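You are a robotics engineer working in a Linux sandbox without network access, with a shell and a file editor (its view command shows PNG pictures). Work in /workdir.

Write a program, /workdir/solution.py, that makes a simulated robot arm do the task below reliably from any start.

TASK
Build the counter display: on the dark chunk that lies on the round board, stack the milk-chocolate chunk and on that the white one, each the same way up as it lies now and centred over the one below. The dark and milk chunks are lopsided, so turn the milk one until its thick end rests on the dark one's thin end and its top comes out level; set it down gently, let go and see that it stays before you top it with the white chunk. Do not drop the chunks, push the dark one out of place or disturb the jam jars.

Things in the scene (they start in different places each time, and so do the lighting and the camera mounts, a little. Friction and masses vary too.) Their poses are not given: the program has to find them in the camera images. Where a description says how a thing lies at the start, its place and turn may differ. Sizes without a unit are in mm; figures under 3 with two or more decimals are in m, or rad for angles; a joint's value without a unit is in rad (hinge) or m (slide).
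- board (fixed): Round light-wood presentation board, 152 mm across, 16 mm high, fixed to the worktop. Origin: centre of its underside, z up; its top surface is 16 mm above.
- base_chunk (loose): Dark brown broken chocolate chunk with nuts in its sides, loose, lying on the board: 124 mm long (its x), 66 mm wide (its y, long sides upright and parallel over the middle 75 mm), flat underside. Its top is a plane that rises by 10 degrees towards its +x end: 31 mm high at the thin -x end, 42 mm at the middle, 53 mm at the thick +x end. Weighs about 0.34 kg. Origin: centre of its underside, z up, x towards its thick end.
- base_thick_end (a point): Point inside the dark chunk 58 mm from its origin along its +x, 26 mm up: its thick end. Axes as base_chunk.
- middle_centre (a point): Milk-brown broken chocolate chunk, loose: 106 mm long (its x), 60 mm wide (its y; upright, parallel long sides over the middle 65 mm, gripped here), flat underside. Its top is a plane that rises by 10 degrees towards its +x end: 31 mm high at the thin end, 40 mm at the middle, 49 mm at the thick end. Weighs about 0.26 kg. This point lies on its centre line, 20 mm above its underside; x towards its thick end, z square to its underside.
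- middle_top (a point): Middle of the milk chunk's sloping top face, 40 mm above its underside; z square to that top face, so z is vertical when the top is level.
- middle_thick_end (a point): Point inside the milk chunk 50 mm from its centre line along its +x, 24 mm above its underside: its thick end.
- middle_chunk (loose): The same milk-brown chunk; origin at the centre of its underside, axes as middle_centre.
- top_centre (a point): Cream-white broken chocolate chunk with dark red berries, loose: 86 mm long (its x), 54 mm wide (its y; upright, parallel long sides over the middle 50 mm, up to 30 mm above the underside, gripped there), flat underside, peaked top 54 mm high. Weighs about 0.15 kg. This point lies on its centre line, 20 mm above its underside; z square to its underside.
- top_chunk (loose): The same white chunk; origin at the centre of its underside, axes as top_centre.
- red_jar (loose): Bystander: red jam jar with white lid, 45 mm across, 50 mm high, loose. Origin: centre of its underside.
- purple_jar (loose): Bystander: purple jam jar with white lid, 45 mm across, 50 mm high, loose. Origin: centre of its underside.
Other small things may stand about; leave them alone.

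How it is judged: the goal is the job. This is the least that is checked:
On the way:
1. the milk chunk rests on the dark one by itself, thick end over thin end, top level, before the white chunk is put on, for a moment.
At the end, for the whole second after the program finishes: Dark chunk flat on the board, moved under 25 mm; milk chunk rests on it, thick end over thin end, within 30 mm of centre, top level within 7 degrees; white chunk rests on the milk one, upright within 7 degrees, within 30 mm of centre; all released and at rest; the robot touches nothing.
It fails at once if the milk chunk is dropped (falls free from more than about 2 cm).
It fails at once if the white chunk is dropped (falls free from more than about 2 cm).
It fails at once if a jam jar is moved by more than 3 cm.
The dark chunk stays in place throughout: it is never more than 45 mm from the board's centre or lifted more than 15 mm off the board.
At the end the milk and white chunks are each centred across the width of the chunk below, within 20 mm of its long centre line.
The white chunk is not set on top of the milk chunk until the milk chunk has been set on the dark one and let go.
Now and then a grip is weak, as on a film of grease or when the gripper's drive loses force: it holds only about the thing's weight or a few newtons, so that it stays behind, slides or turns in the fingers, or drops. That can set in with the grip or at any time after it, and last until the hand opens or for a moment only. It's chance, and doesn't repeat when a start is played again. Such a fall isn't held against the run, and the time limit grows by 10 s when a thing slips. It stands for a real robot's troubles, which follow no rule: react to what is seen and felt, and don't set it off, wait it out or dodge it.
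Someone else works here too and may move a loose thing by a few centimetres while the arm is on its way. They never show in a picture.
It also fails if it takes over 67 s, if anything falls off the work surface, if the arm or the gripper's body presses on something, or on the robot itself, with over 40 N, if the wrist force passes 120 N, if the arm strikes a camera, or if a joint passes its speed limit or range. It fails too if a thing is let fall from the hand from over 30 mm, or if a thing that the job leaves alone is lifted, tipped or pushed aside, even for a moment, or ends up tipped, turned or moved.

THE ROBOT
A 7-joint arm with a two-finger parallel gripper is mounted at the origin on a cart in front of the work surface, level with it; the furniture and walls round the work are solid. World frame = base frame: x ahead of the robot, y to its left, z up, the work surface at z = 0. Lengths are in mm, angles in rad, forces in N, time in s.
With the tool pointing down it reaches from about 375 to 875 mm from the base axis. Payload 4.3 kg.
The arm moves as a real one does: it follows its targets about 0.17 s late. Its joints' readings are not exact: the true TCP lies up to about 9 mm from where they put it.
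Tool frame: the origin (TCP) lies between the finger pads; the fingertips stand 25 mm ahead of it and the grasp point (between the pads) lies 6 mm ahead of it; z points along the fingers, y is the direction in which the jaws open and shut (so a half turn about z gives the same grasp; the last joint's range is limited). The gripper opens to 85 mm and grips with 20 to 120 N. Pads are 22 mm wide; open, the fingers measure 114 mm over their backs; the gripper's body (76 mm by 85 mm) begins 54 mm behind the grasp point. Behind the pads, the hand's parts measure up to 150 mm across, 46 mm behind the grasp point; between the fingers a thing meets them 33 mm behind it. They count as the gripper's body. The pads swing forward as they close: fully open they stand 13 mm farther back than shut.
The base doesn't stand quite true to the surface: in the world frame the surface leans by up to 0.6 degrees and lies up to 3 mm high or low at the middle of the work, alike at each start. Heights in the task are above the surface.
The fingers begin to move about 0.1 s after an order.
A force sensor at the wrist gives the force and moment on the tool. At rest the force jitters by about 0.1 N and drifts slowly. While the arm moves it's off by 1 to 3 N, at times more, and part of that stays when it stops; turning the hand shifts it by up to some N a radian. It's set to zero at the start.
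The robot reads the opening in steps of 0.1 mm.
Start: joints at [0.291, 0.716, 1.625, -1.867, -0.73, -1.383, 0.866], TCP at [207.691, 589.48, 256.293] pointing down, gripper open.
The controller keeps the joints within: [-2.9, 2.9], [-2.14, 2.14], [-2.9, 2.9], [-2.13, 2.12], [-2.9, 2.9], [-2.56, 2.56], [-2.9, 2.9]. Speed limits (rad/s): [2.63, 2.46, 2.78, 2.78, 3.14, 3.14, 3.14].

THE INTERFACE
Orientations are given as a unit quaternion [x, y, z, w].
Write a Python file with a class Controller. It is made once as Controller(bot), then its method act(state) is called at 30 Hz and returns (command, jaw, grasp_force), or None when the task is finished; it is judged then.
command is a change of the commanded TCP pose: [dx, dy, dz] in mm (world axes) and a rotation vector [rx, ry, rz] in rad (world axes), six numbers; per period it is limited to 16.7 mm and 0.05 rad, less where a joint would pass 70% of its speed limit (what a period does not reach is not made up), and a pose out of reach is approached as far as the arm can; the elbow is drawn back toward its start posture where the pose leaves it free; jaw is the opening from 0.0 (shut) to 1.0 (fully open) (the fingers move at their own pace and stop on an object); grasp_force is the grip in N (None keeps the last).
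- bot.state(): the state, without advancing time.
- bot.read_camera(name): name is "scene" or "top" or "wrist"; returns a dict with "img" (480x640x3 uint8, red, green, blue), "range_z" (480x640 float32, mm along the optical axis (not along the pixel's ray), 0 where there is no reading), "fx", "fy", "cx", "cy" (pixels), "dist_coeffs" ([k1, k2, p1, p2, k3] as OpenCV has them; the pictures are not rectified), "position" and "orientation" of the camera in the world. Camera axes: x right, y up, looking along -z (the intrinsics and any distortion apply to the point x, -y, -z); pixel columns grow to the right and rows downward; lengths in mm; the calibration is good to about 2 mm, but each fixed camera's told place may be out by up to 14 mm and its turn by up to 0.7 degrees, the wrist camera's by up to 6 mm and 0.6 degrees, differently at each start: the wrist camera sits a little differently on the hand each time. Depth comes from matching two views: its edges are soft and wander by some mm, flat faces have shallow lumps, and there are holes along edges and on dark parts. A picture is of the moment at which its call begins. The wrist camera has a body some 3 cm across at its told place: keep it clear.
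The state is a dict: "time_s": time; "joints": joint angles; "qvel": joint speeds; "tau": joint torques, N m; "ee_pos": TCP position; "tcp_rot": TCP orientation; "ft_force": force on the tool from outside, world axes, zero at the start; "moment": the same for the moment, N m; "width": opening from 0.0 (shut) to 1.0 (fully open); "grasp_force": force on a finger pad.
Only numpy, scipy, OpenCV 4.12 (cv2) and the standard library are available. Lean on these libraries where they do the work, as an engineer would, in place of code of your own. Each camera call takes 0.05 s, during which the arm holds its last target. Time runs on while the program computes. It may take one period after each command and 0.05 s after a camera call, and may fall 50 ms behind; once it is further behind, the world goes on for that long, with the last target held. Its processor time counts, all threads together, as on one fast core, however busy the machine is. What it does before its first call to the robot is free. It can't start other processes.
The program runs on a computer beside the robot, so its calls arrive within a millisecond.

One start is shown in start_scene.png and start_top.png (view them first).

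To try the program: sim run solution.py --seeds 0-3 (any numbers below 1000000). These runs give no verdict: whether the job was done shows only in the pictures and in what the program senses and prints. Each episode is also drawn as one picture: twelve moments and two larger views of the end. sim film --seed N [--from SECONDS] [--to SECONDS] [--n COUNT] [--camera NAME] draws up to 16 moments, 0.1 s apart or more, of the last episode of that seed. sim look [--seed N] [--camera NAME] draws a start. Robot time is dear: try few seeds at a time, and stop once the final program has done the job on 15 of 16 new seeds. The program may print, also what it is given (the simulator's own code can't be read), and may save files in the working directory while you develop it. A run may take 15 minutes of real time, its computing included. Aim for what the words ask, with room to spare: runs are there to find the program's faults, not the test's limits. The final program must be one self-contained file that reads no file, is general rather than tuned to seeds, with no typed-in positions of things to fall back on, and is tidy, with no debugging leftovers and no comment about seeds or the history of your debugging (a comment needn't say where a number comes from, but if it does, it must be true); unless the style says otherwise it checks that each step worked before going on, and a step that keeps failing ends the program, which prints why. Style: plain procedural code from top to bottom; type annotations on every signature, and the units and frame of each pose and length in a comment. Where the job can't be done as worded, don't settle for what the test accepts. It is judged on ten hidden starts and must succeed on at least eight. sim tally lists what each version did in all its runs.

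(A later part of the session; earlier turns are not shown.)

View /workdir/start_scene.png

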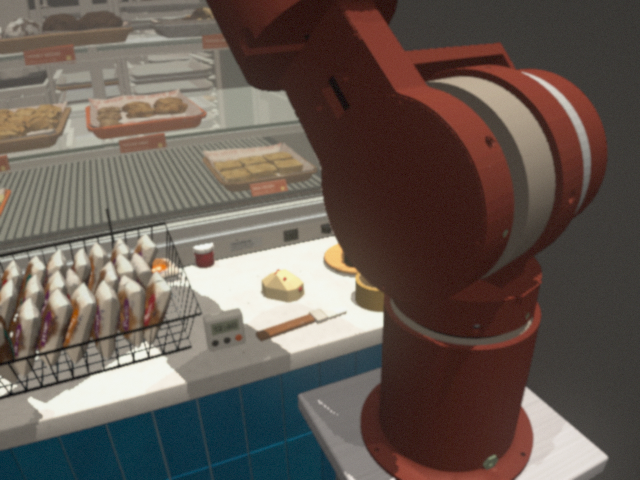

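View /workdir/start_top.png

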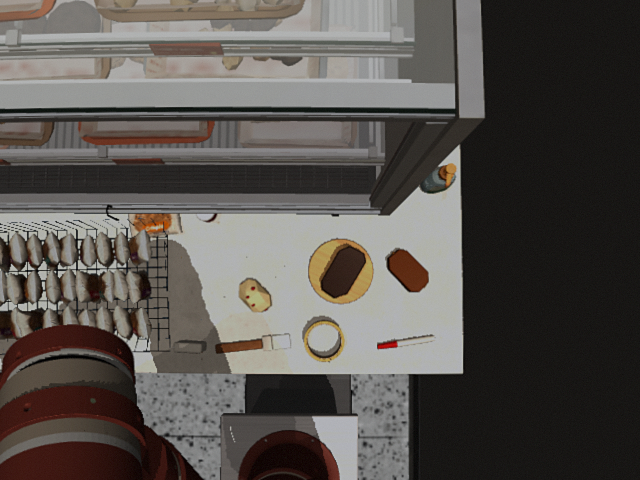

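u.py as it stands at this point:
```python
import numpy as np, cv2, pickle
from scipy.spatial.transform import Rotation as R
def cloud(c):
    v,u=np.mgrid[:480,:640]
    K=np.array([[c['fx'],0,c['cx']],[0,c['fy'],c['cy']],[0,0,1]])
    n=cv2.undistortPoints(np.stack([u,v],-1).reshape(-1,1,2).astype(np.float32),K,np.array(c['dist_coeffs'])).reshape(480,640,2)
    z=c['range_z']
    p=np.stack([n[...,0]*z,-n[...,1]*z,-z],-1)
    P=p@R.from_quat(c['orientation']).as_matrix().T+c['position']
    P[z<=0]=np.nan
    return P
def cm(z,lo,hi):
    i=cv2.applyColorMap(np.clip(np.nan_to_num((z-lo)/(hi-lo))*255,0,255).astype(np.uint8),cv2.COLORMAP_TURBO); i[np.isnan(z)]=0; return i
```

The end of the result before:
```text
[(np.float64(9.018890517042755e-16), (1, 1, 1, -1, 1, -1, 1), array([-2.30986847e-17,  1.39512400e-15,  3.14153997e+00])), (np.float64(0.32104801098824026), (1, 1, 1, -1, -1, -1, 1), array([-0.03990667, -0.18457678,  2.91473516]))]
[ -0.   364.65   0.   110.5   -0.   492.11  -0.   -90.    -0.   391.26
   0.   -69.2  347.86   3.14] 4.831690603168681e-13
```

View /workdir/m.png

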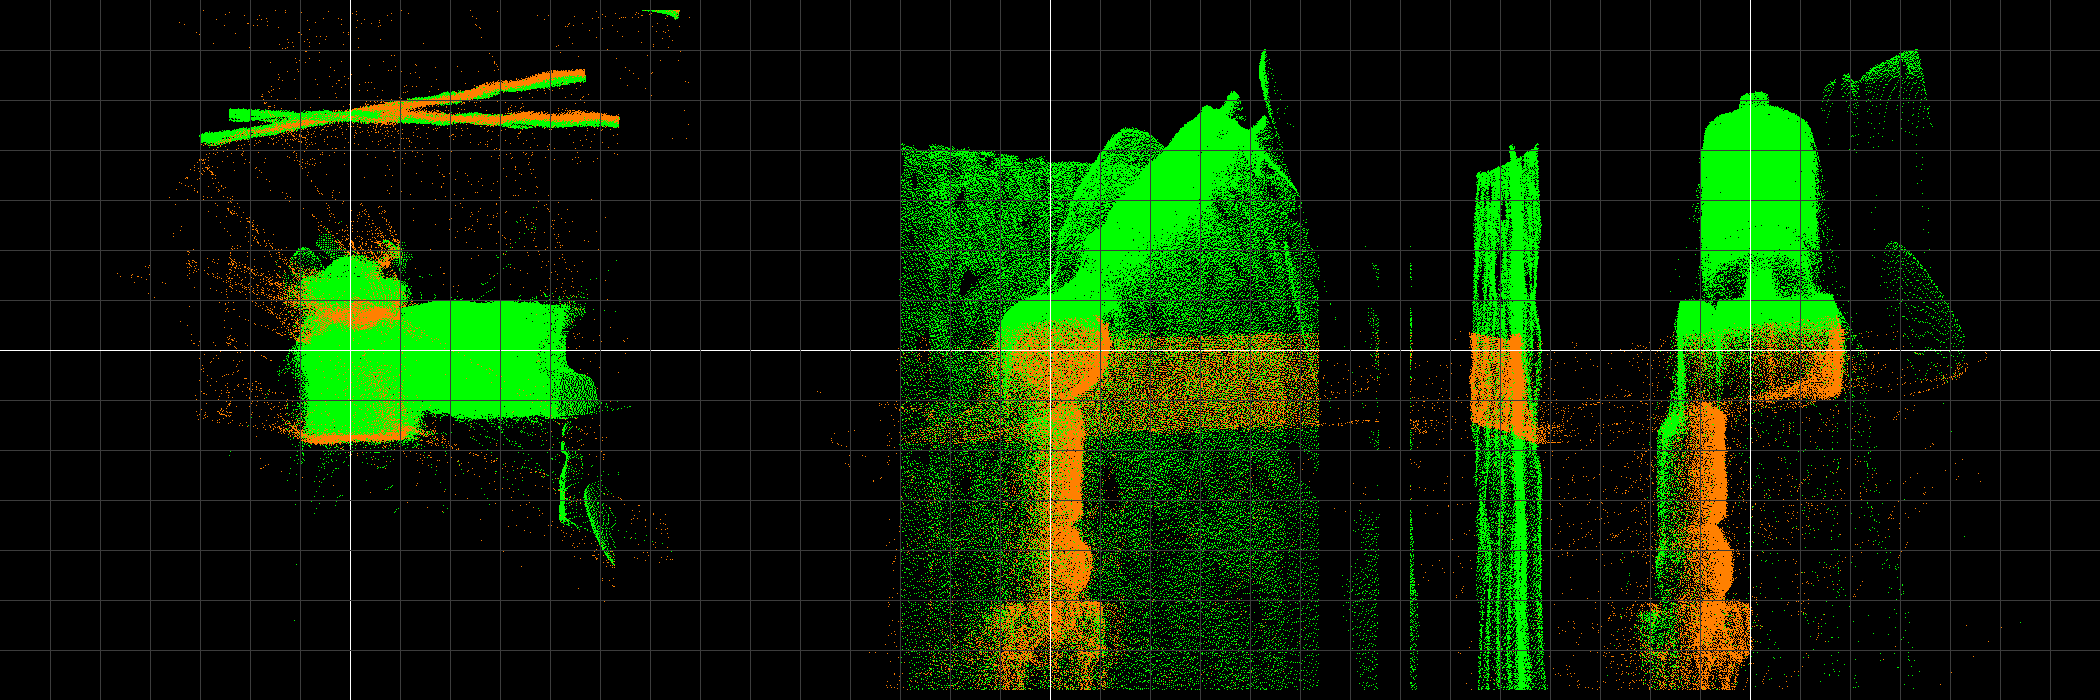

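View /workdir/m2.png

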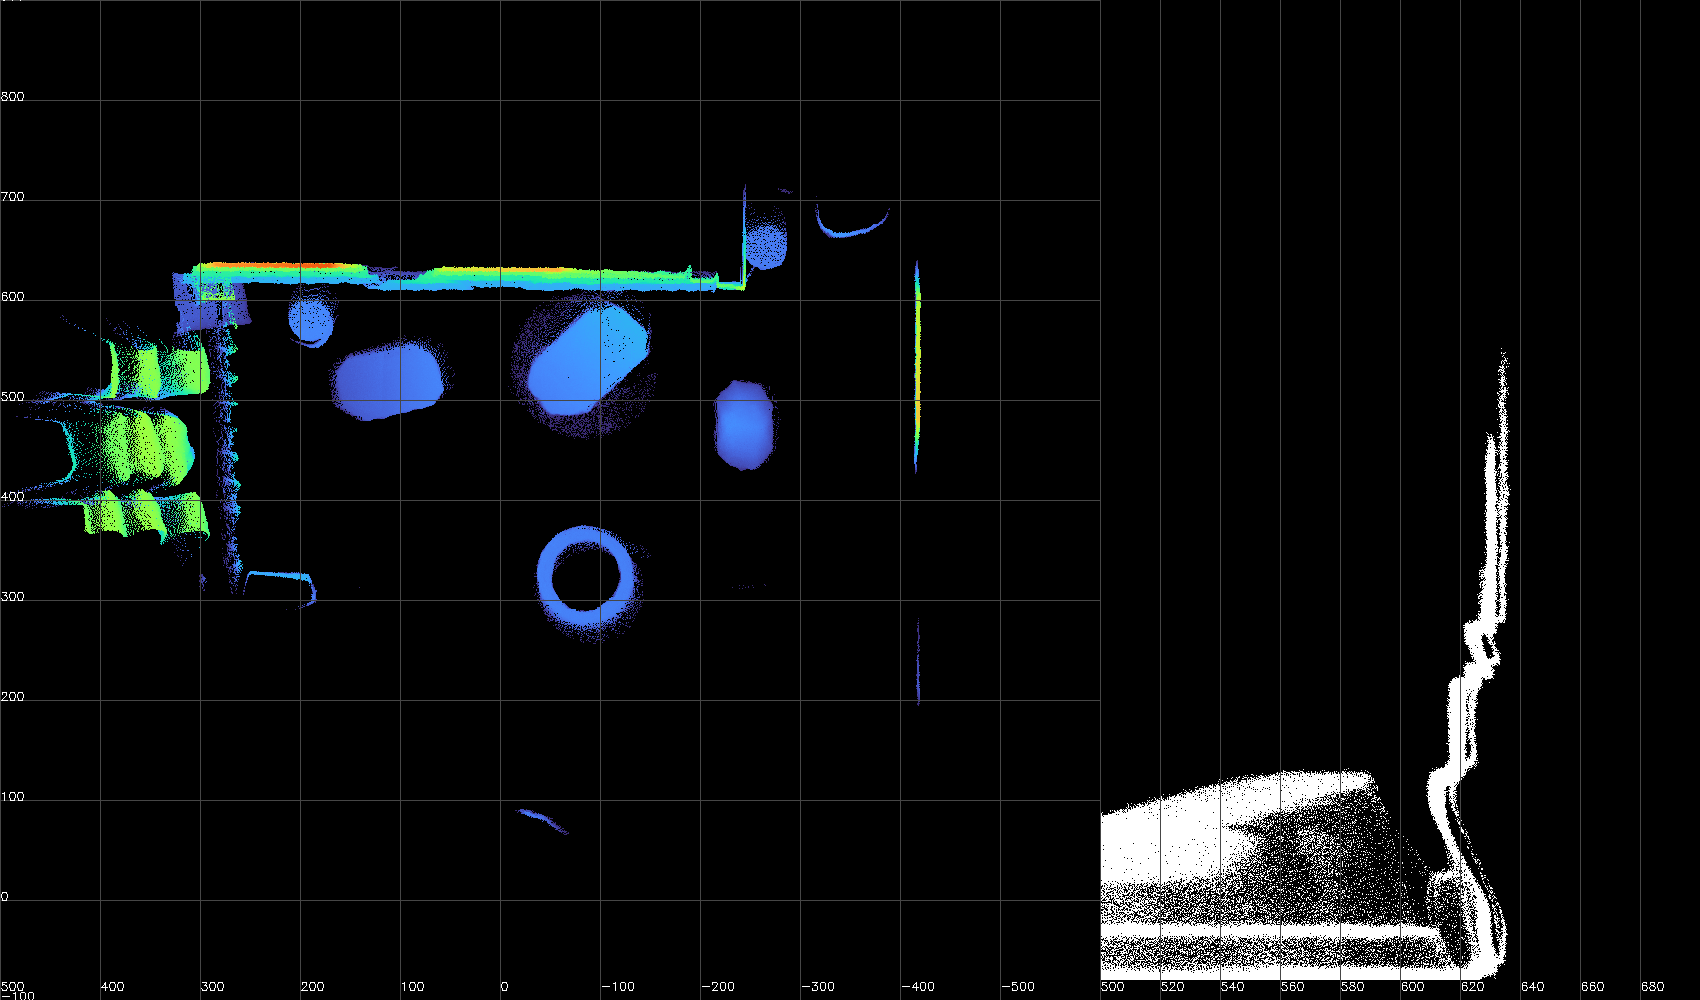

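```bash
cd /workdir; for s in 21 9 14 22; do sim look --seed $s --camera top;sim look --seed $s --camera scene; done | awk '{print $2}' > l2.txt; python -c "
import cv2,numpy as np
im=[cv2.imread(f.strip()) for f in open('l2.txt')]
z=lambda i:cv2.resize(i,(900,450),interpolation=cv2.INTER_CUBIC)
cv2.imwrite('m.png',np.vstack([np.hstack([z(im[2*i][160:320,170:490]),z(im[2*i+1][200:340,120:400])]) for i in range(4)]))"
for s in $(seq 27 66); do sim look --seed $s --camera top; done | awk '{print $2}' > l3.txt; python -c "
import cv2,numpy as np
im=[cv2.imread(f.strip())[170:390,120:500].copy() for f in open('l3.txt')]
for i,a in enumerate(im): cv2.putText(a,str(27+i),(5,20),0,.7,(0,255,0),2)
cv2.imwrite('m2.png',np.vstack([np.hstack(im[i*5:i*5+5]) for i in range(8)]))"
```

View /workdir/m.png

View /workdir/m2.png

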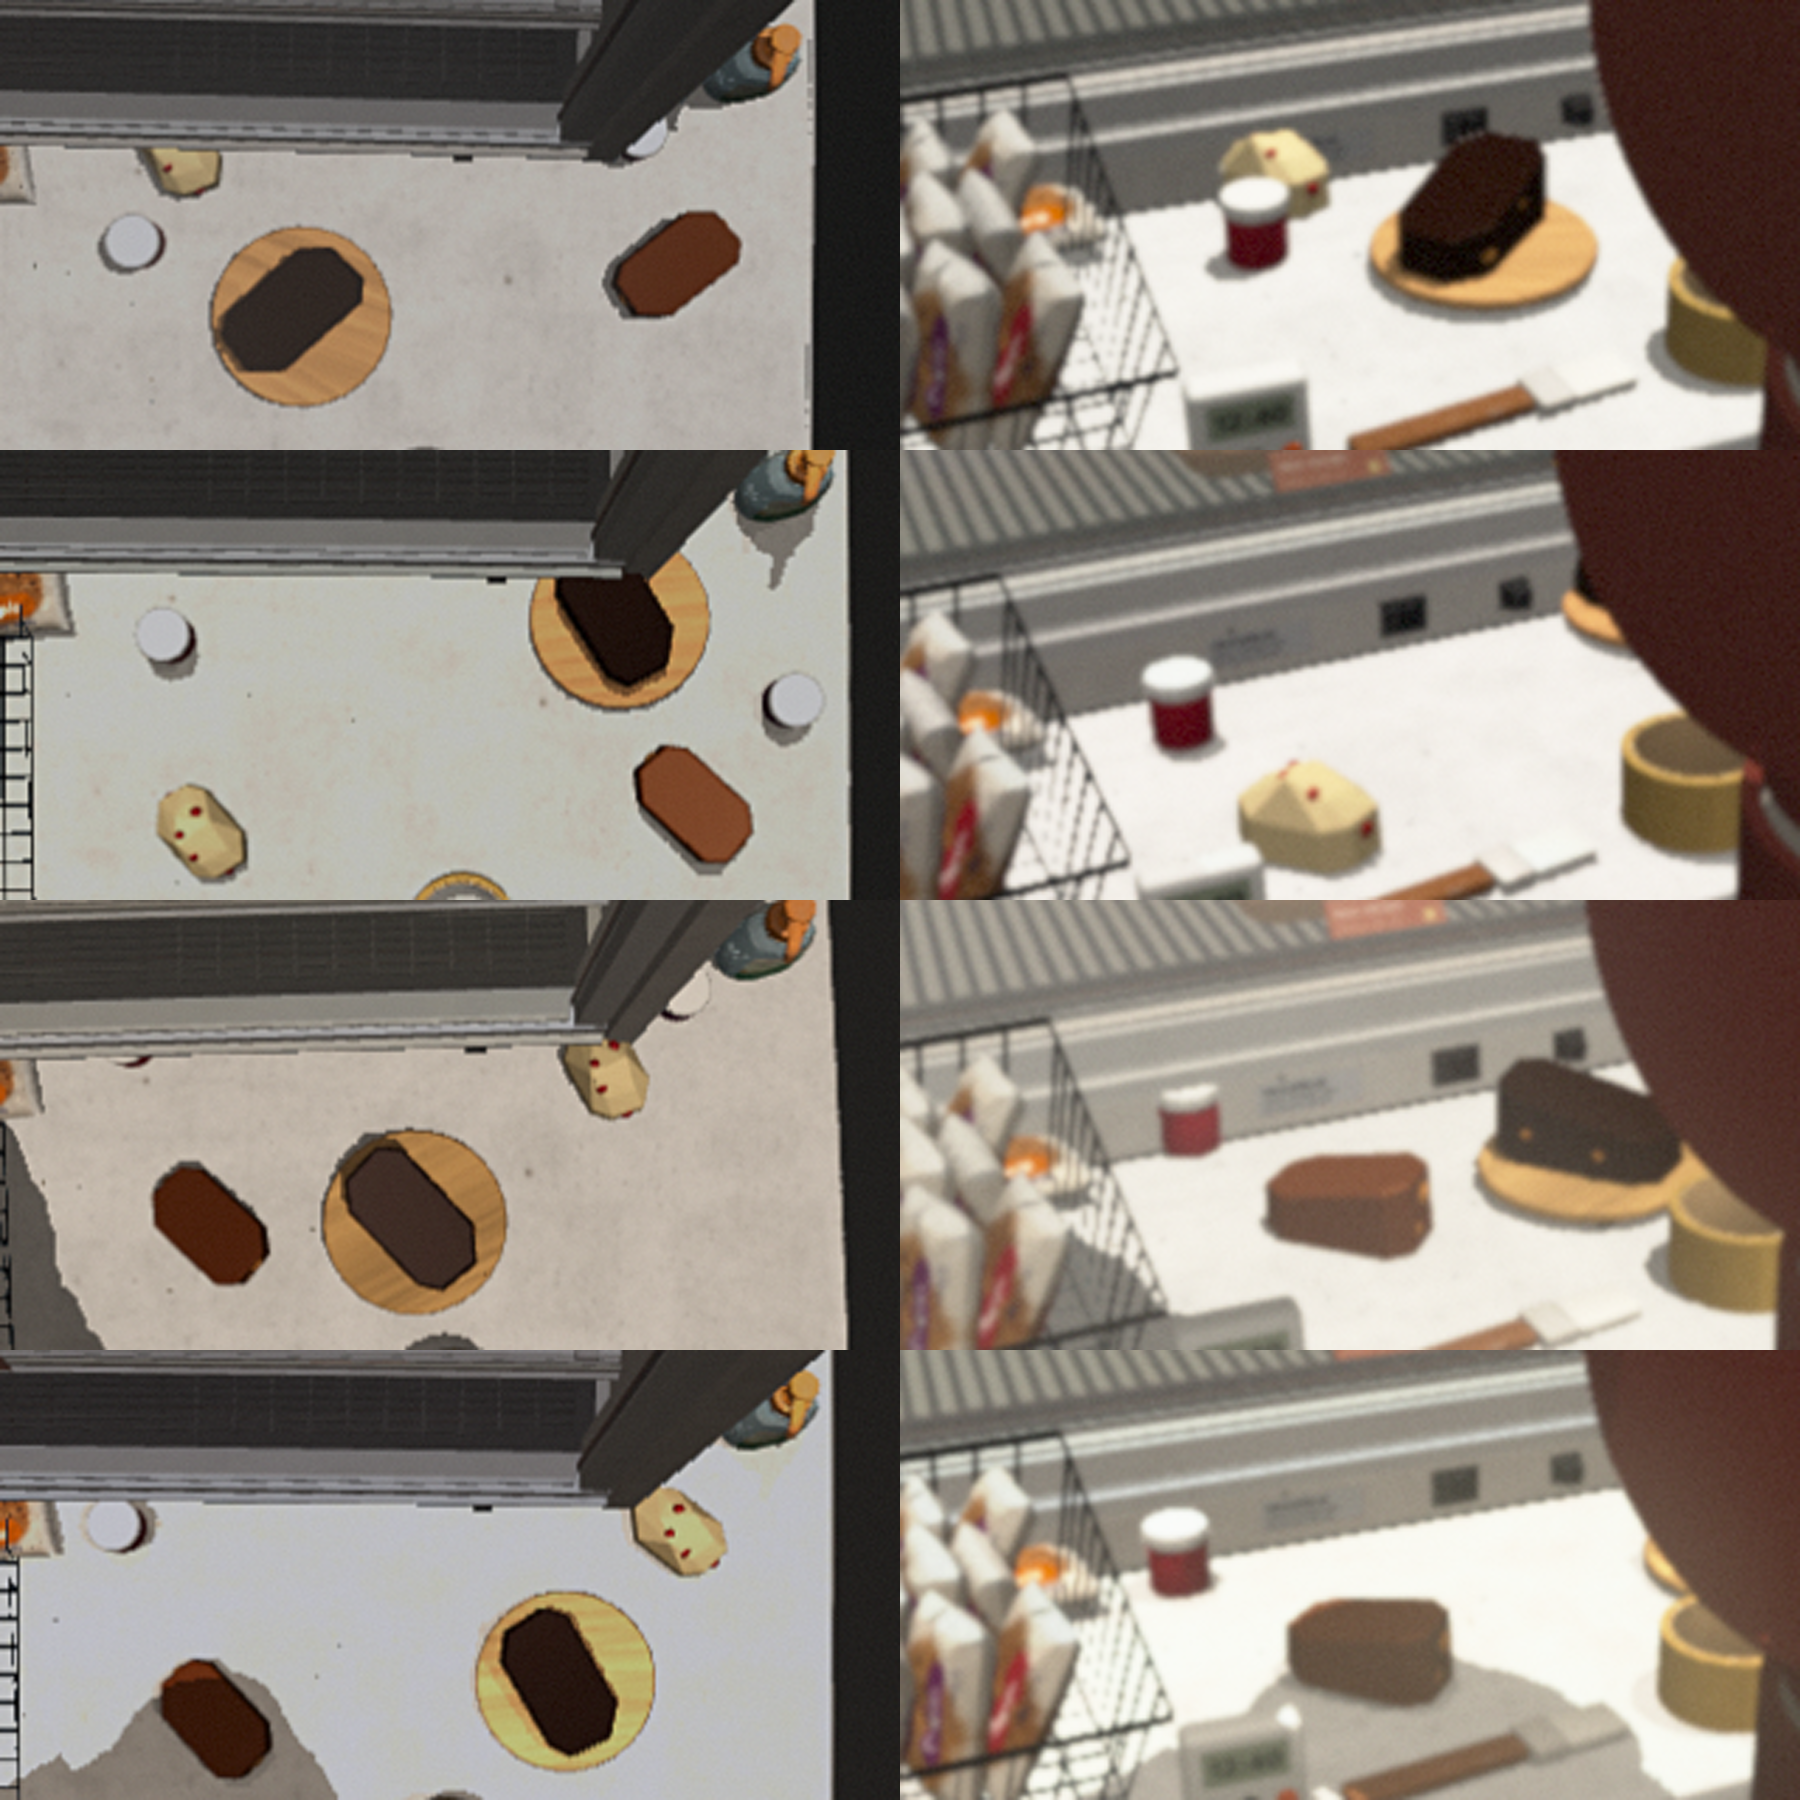

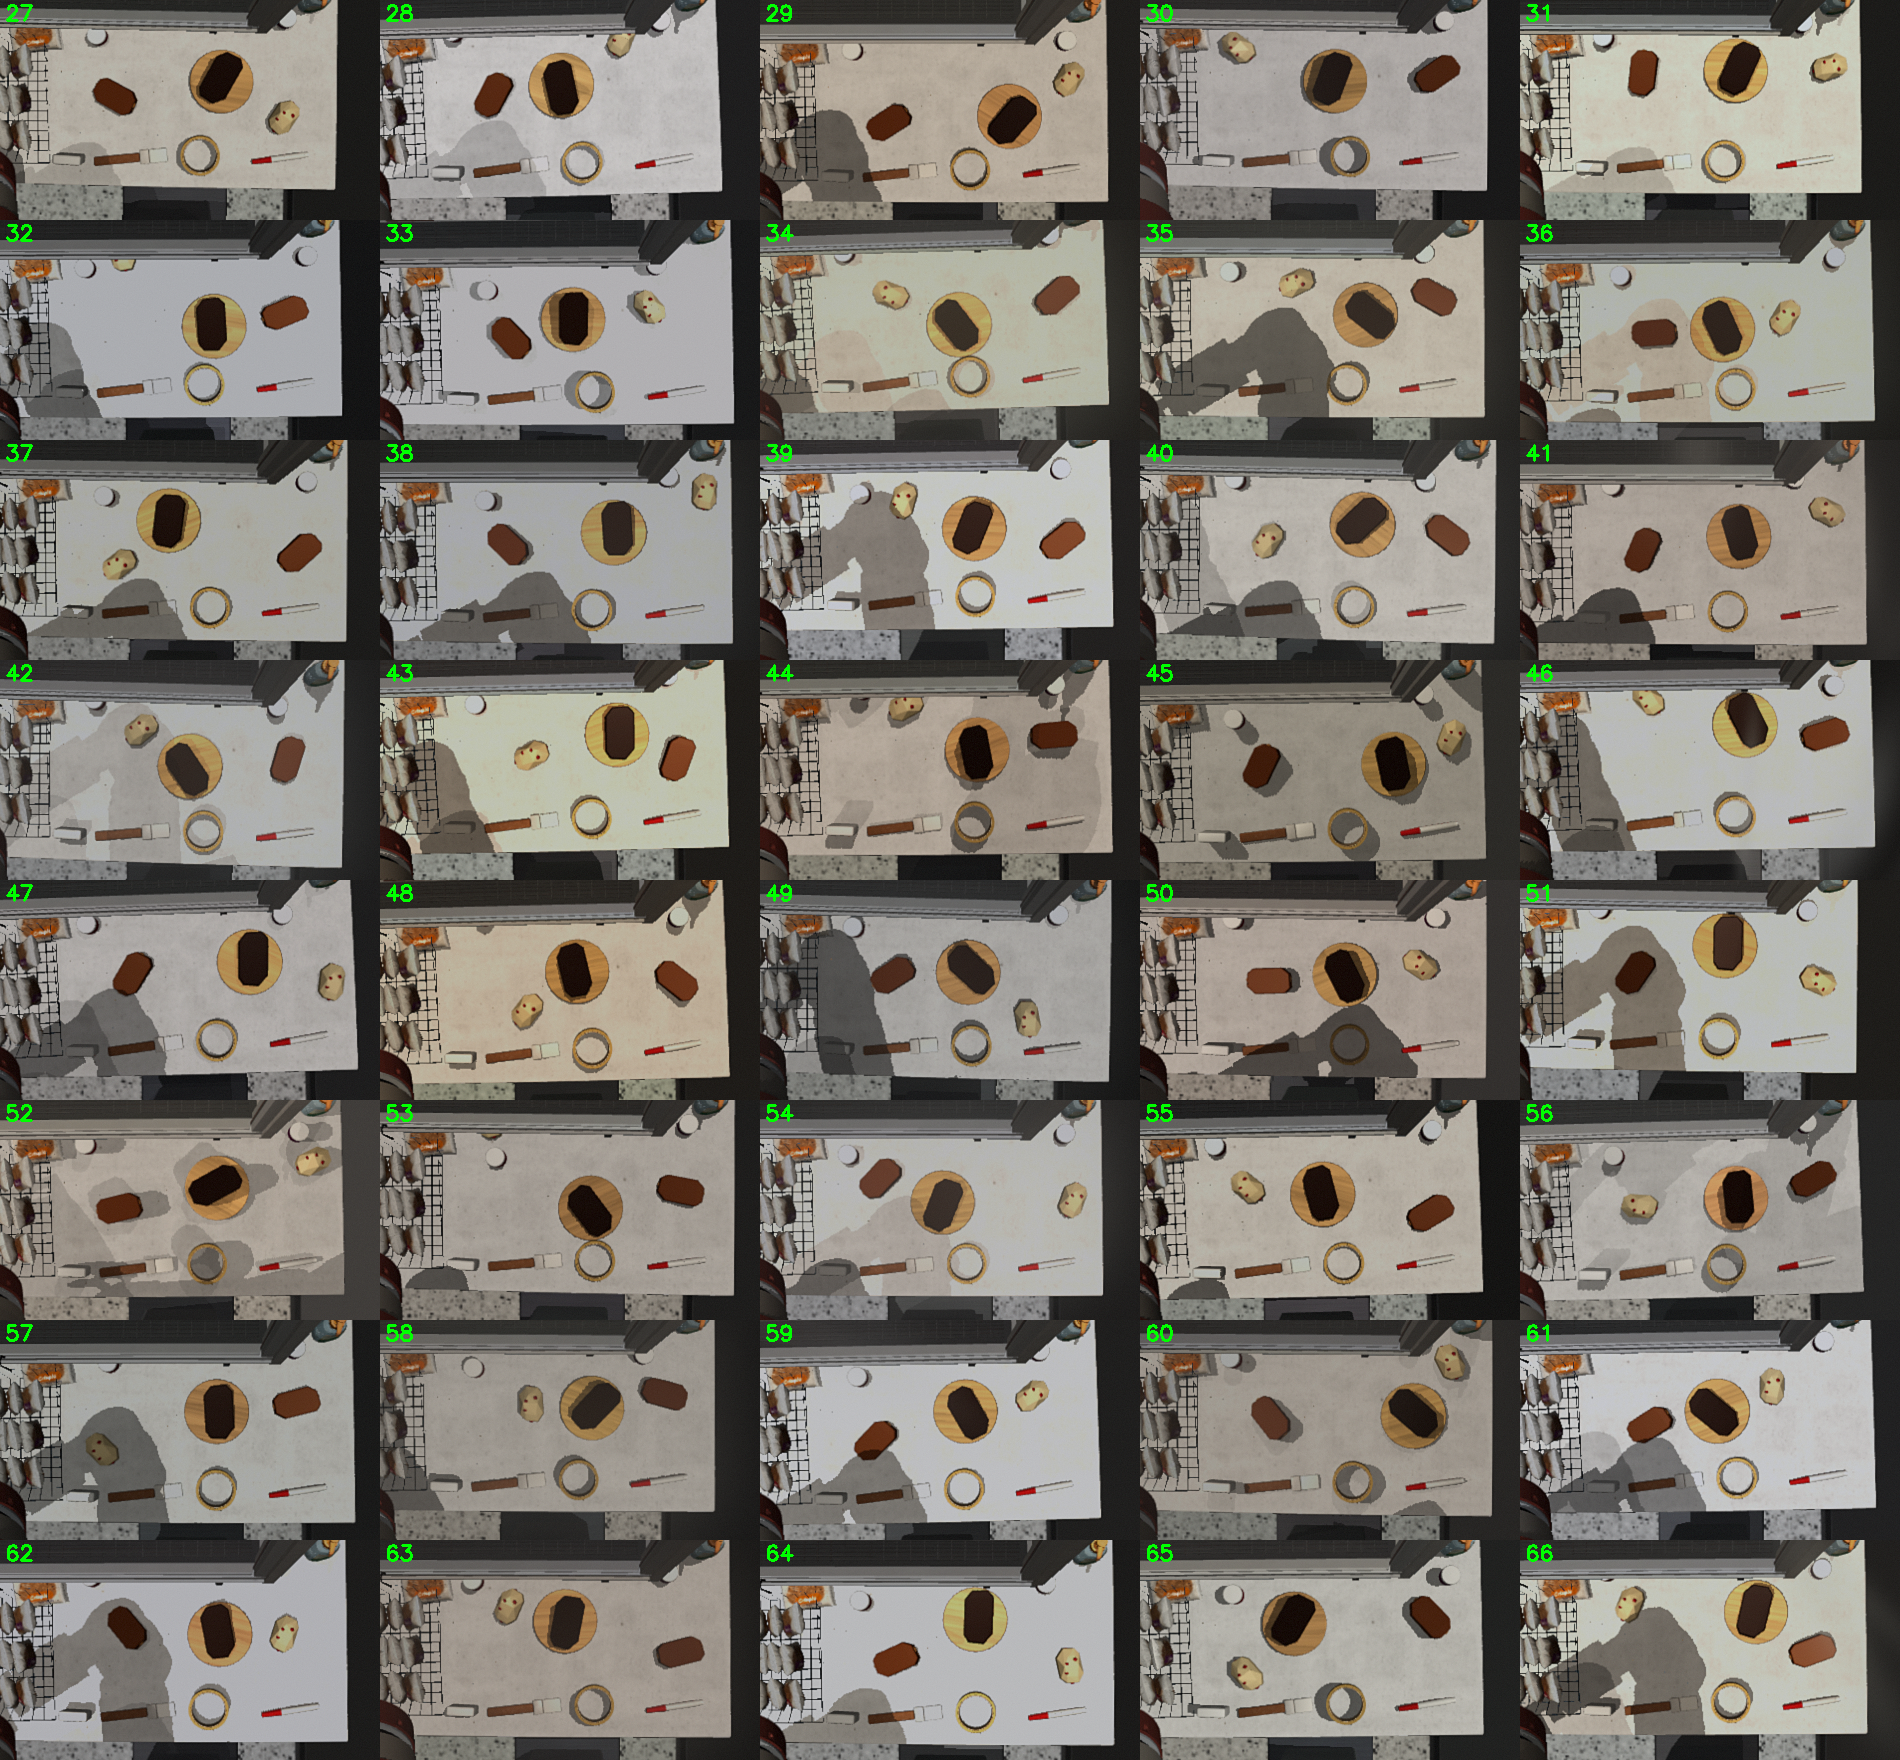

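```bash
cd /workdir; cat > p2.py <<'E'
import numpy as np, pickle, time
from scipy.spatial.transform import Rotation as R
def down(yaw): return R.from_euler('z',yaw)*R.from_euler('x',np.pi)
class Controller:
    def __init__(s,bot):
        s.bot=bot; s.st=bot.state(); s.p=s.st['ee_pos'].copy(); s.r=R.from_quat(s.st['tcp_rot']); s.log=[]; s.shots=[]; s.g=s.run(); s.jaw=1.
    def go(s,p,yaw,T,tilt=0,shot=True,guard=False):
        s.p=s.st['ee_pos'].copy(); s.r=R.from_quat(s.st['tcp_rot']);f0=s.st['ft_force']
        p0=s.p.copy(); y0=s.yaw; t0=s.tilt; n=int(T*30)
        for i in range(1,n+1):
            u=i/n; u=u if guard else u*u*(3-2*u)
            pp=p0+(np.array(p)-p0)*u; s.yaw=y0+(yaw-y0)*u; s.tilt=t0+(tilt-t0)*u; rr=R.from_euler('y',s.tilt)*down(s.yaw)
            c=np.r_[pp-s.p,(rr*s.r.inv()).as_rotvec()]; s.p=pp; s.r=rr
            yield c
            if guard and np.linalg.norm(s.st['ft_force']-f0)>5:
                print('CONTACT tip',(s.st['ee_pos']+s.r.apply([0,0,25])).round(1),s.st['ft_force']-f0)
                yield np.r_[s.st['ee_pos']-s.p-[3,0,0],0,0,0]
                break
        for i in range(12): yield np.zeros(6)
        print(round(s.st['time_s'],2),p,yaw,s.st['joints'].round(2),s.st['ee_pos'].round(1),s.st['ft_force'].round(1))
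        if shot: s.shots.append({n:s.bot.read_camera(n) for n in ('wrist','scene','top')}|{'st':s.st})
    def run(s):
        s.yaw=1.232; s.tilt=0
        s.shots.append({n:s.bot.read_camera(n) for n in ('wrist','scene','top')}|{'st':s.st})
        s.jaw=0
        yield from s.go([450,200,256],1.57,2)
        yield from s.go([500,120,180],3.14,2,-.6)
        yield from s.go([540,120,150],3.14,1,-.8)
        yield from s.go([570,20,220],3.14,1,-.8)
        yield from s.go([635,20,220],3.14,3,-.8,False,True)
        yield from s.go([570,20,220],3.14,.6,-.8,False)
        yield from s.go([570,20,100],3.14,1,-.8)
        yield from s.go([625,20,100],3.14,3,-.8,False,True)
        yield from s.go([570,20,100],3.14,.6,-.8,False)
        pickle.dump((s.log,s.shots),open('d/p2.pkl','wb'))
    def act(s,st):
        s.st=st; s.log.append(st|{'cmd':s.p.copy()})
        c=next(s.g,None)
        return None if c is None else (c,s.jaw,40)
E
sim run p2.py --seeds 32; python -c "
from u import *
log,sh=pickle.load(open('d/p2.pkl','rb'))
a=[s['wrist']['img'][...,::-1] for s in sh[2:5]]+[cm(cloud(s['wrist'])[...,0],560,680) for s in sh[2:5]]
cv2.imwrite('m.png',np.vstack([np.hstack(a[i*3:i*3+3]) for i in range(2)]))"
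```

View /workdir/m.png

```text
seed 32: ran (20.0 s)
  peaks (forces smoothed over 0.04 s; joint_speed as a share of its limit): {'wrist_N': 1.65, 'joint_speed': 0.69}
  printed:
    2.55 [450, 200, 256] 1.57 [-0.32  0.2   1.08 -2.11 -0.22 -0.95 -0.68] [443.2 209.3 255. ] [ 0.   0.1 -0.1]
    5.1 [500, 120, 180] 3.14 [ 1.    0.6  -0.6  -2.13  0.38 -0.02 -2.9 ] [513.4 134.7 191.7] [0.3 0.7 0.4]
    6.65 [540, 120, 150] 3.14 [ 0.97  0.77 -0.53 -2.13  0.45  0.31 -2.9 ] [572.6 149.2 166.8] [-0.   0.8  0.5]
    8.2 [570, 20, 220] 3.14 [ 0.7   0.57 -0.51 -2.13  0.14  0.21 -2.9 ] [610.5  49.5 236.1] [0.1 0.9 0.5]
    11.75 [635, 20, 220] 3.14 [ 0.48  0.56 -0.36 -2.12  0.01  0.27 -2.9 ] [644.9  26.  223.8] [0.2 0.7 0.6]
    12.75 [570, 20, 220] 3.14 [ 0.65  0.55 -0.47 -2.13  0.1   0.21 -2.9 ] [615.9  43.2 237.3] [0.4 1.  0.5]
    14.15 [570, 20, 100] 3.14 [ 0.56  0.8  -0.35 -2.13  0.18  0.44 -2.9 ] [631.7  49.  119.9] [0.1 0.6 0.4]
    17.7 [625, 20, 100] 3.14 [ 0.45  0.84 -0.29 -2.13  0.11  0.52 -2.9 ] [649.   29.8 100.7] [0.2 0.7 0.5]
    18.7 [570, 20, 100] 3.14 [ 0.56  0.85 -0.35 -2.13  0.2   0.47 -2.9 ] [628.4  38.8 100.6] [0.5 0.7 0.4]
seed 32 drawn, picture: /workdir/pics/film_3_32.png
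1 run
```

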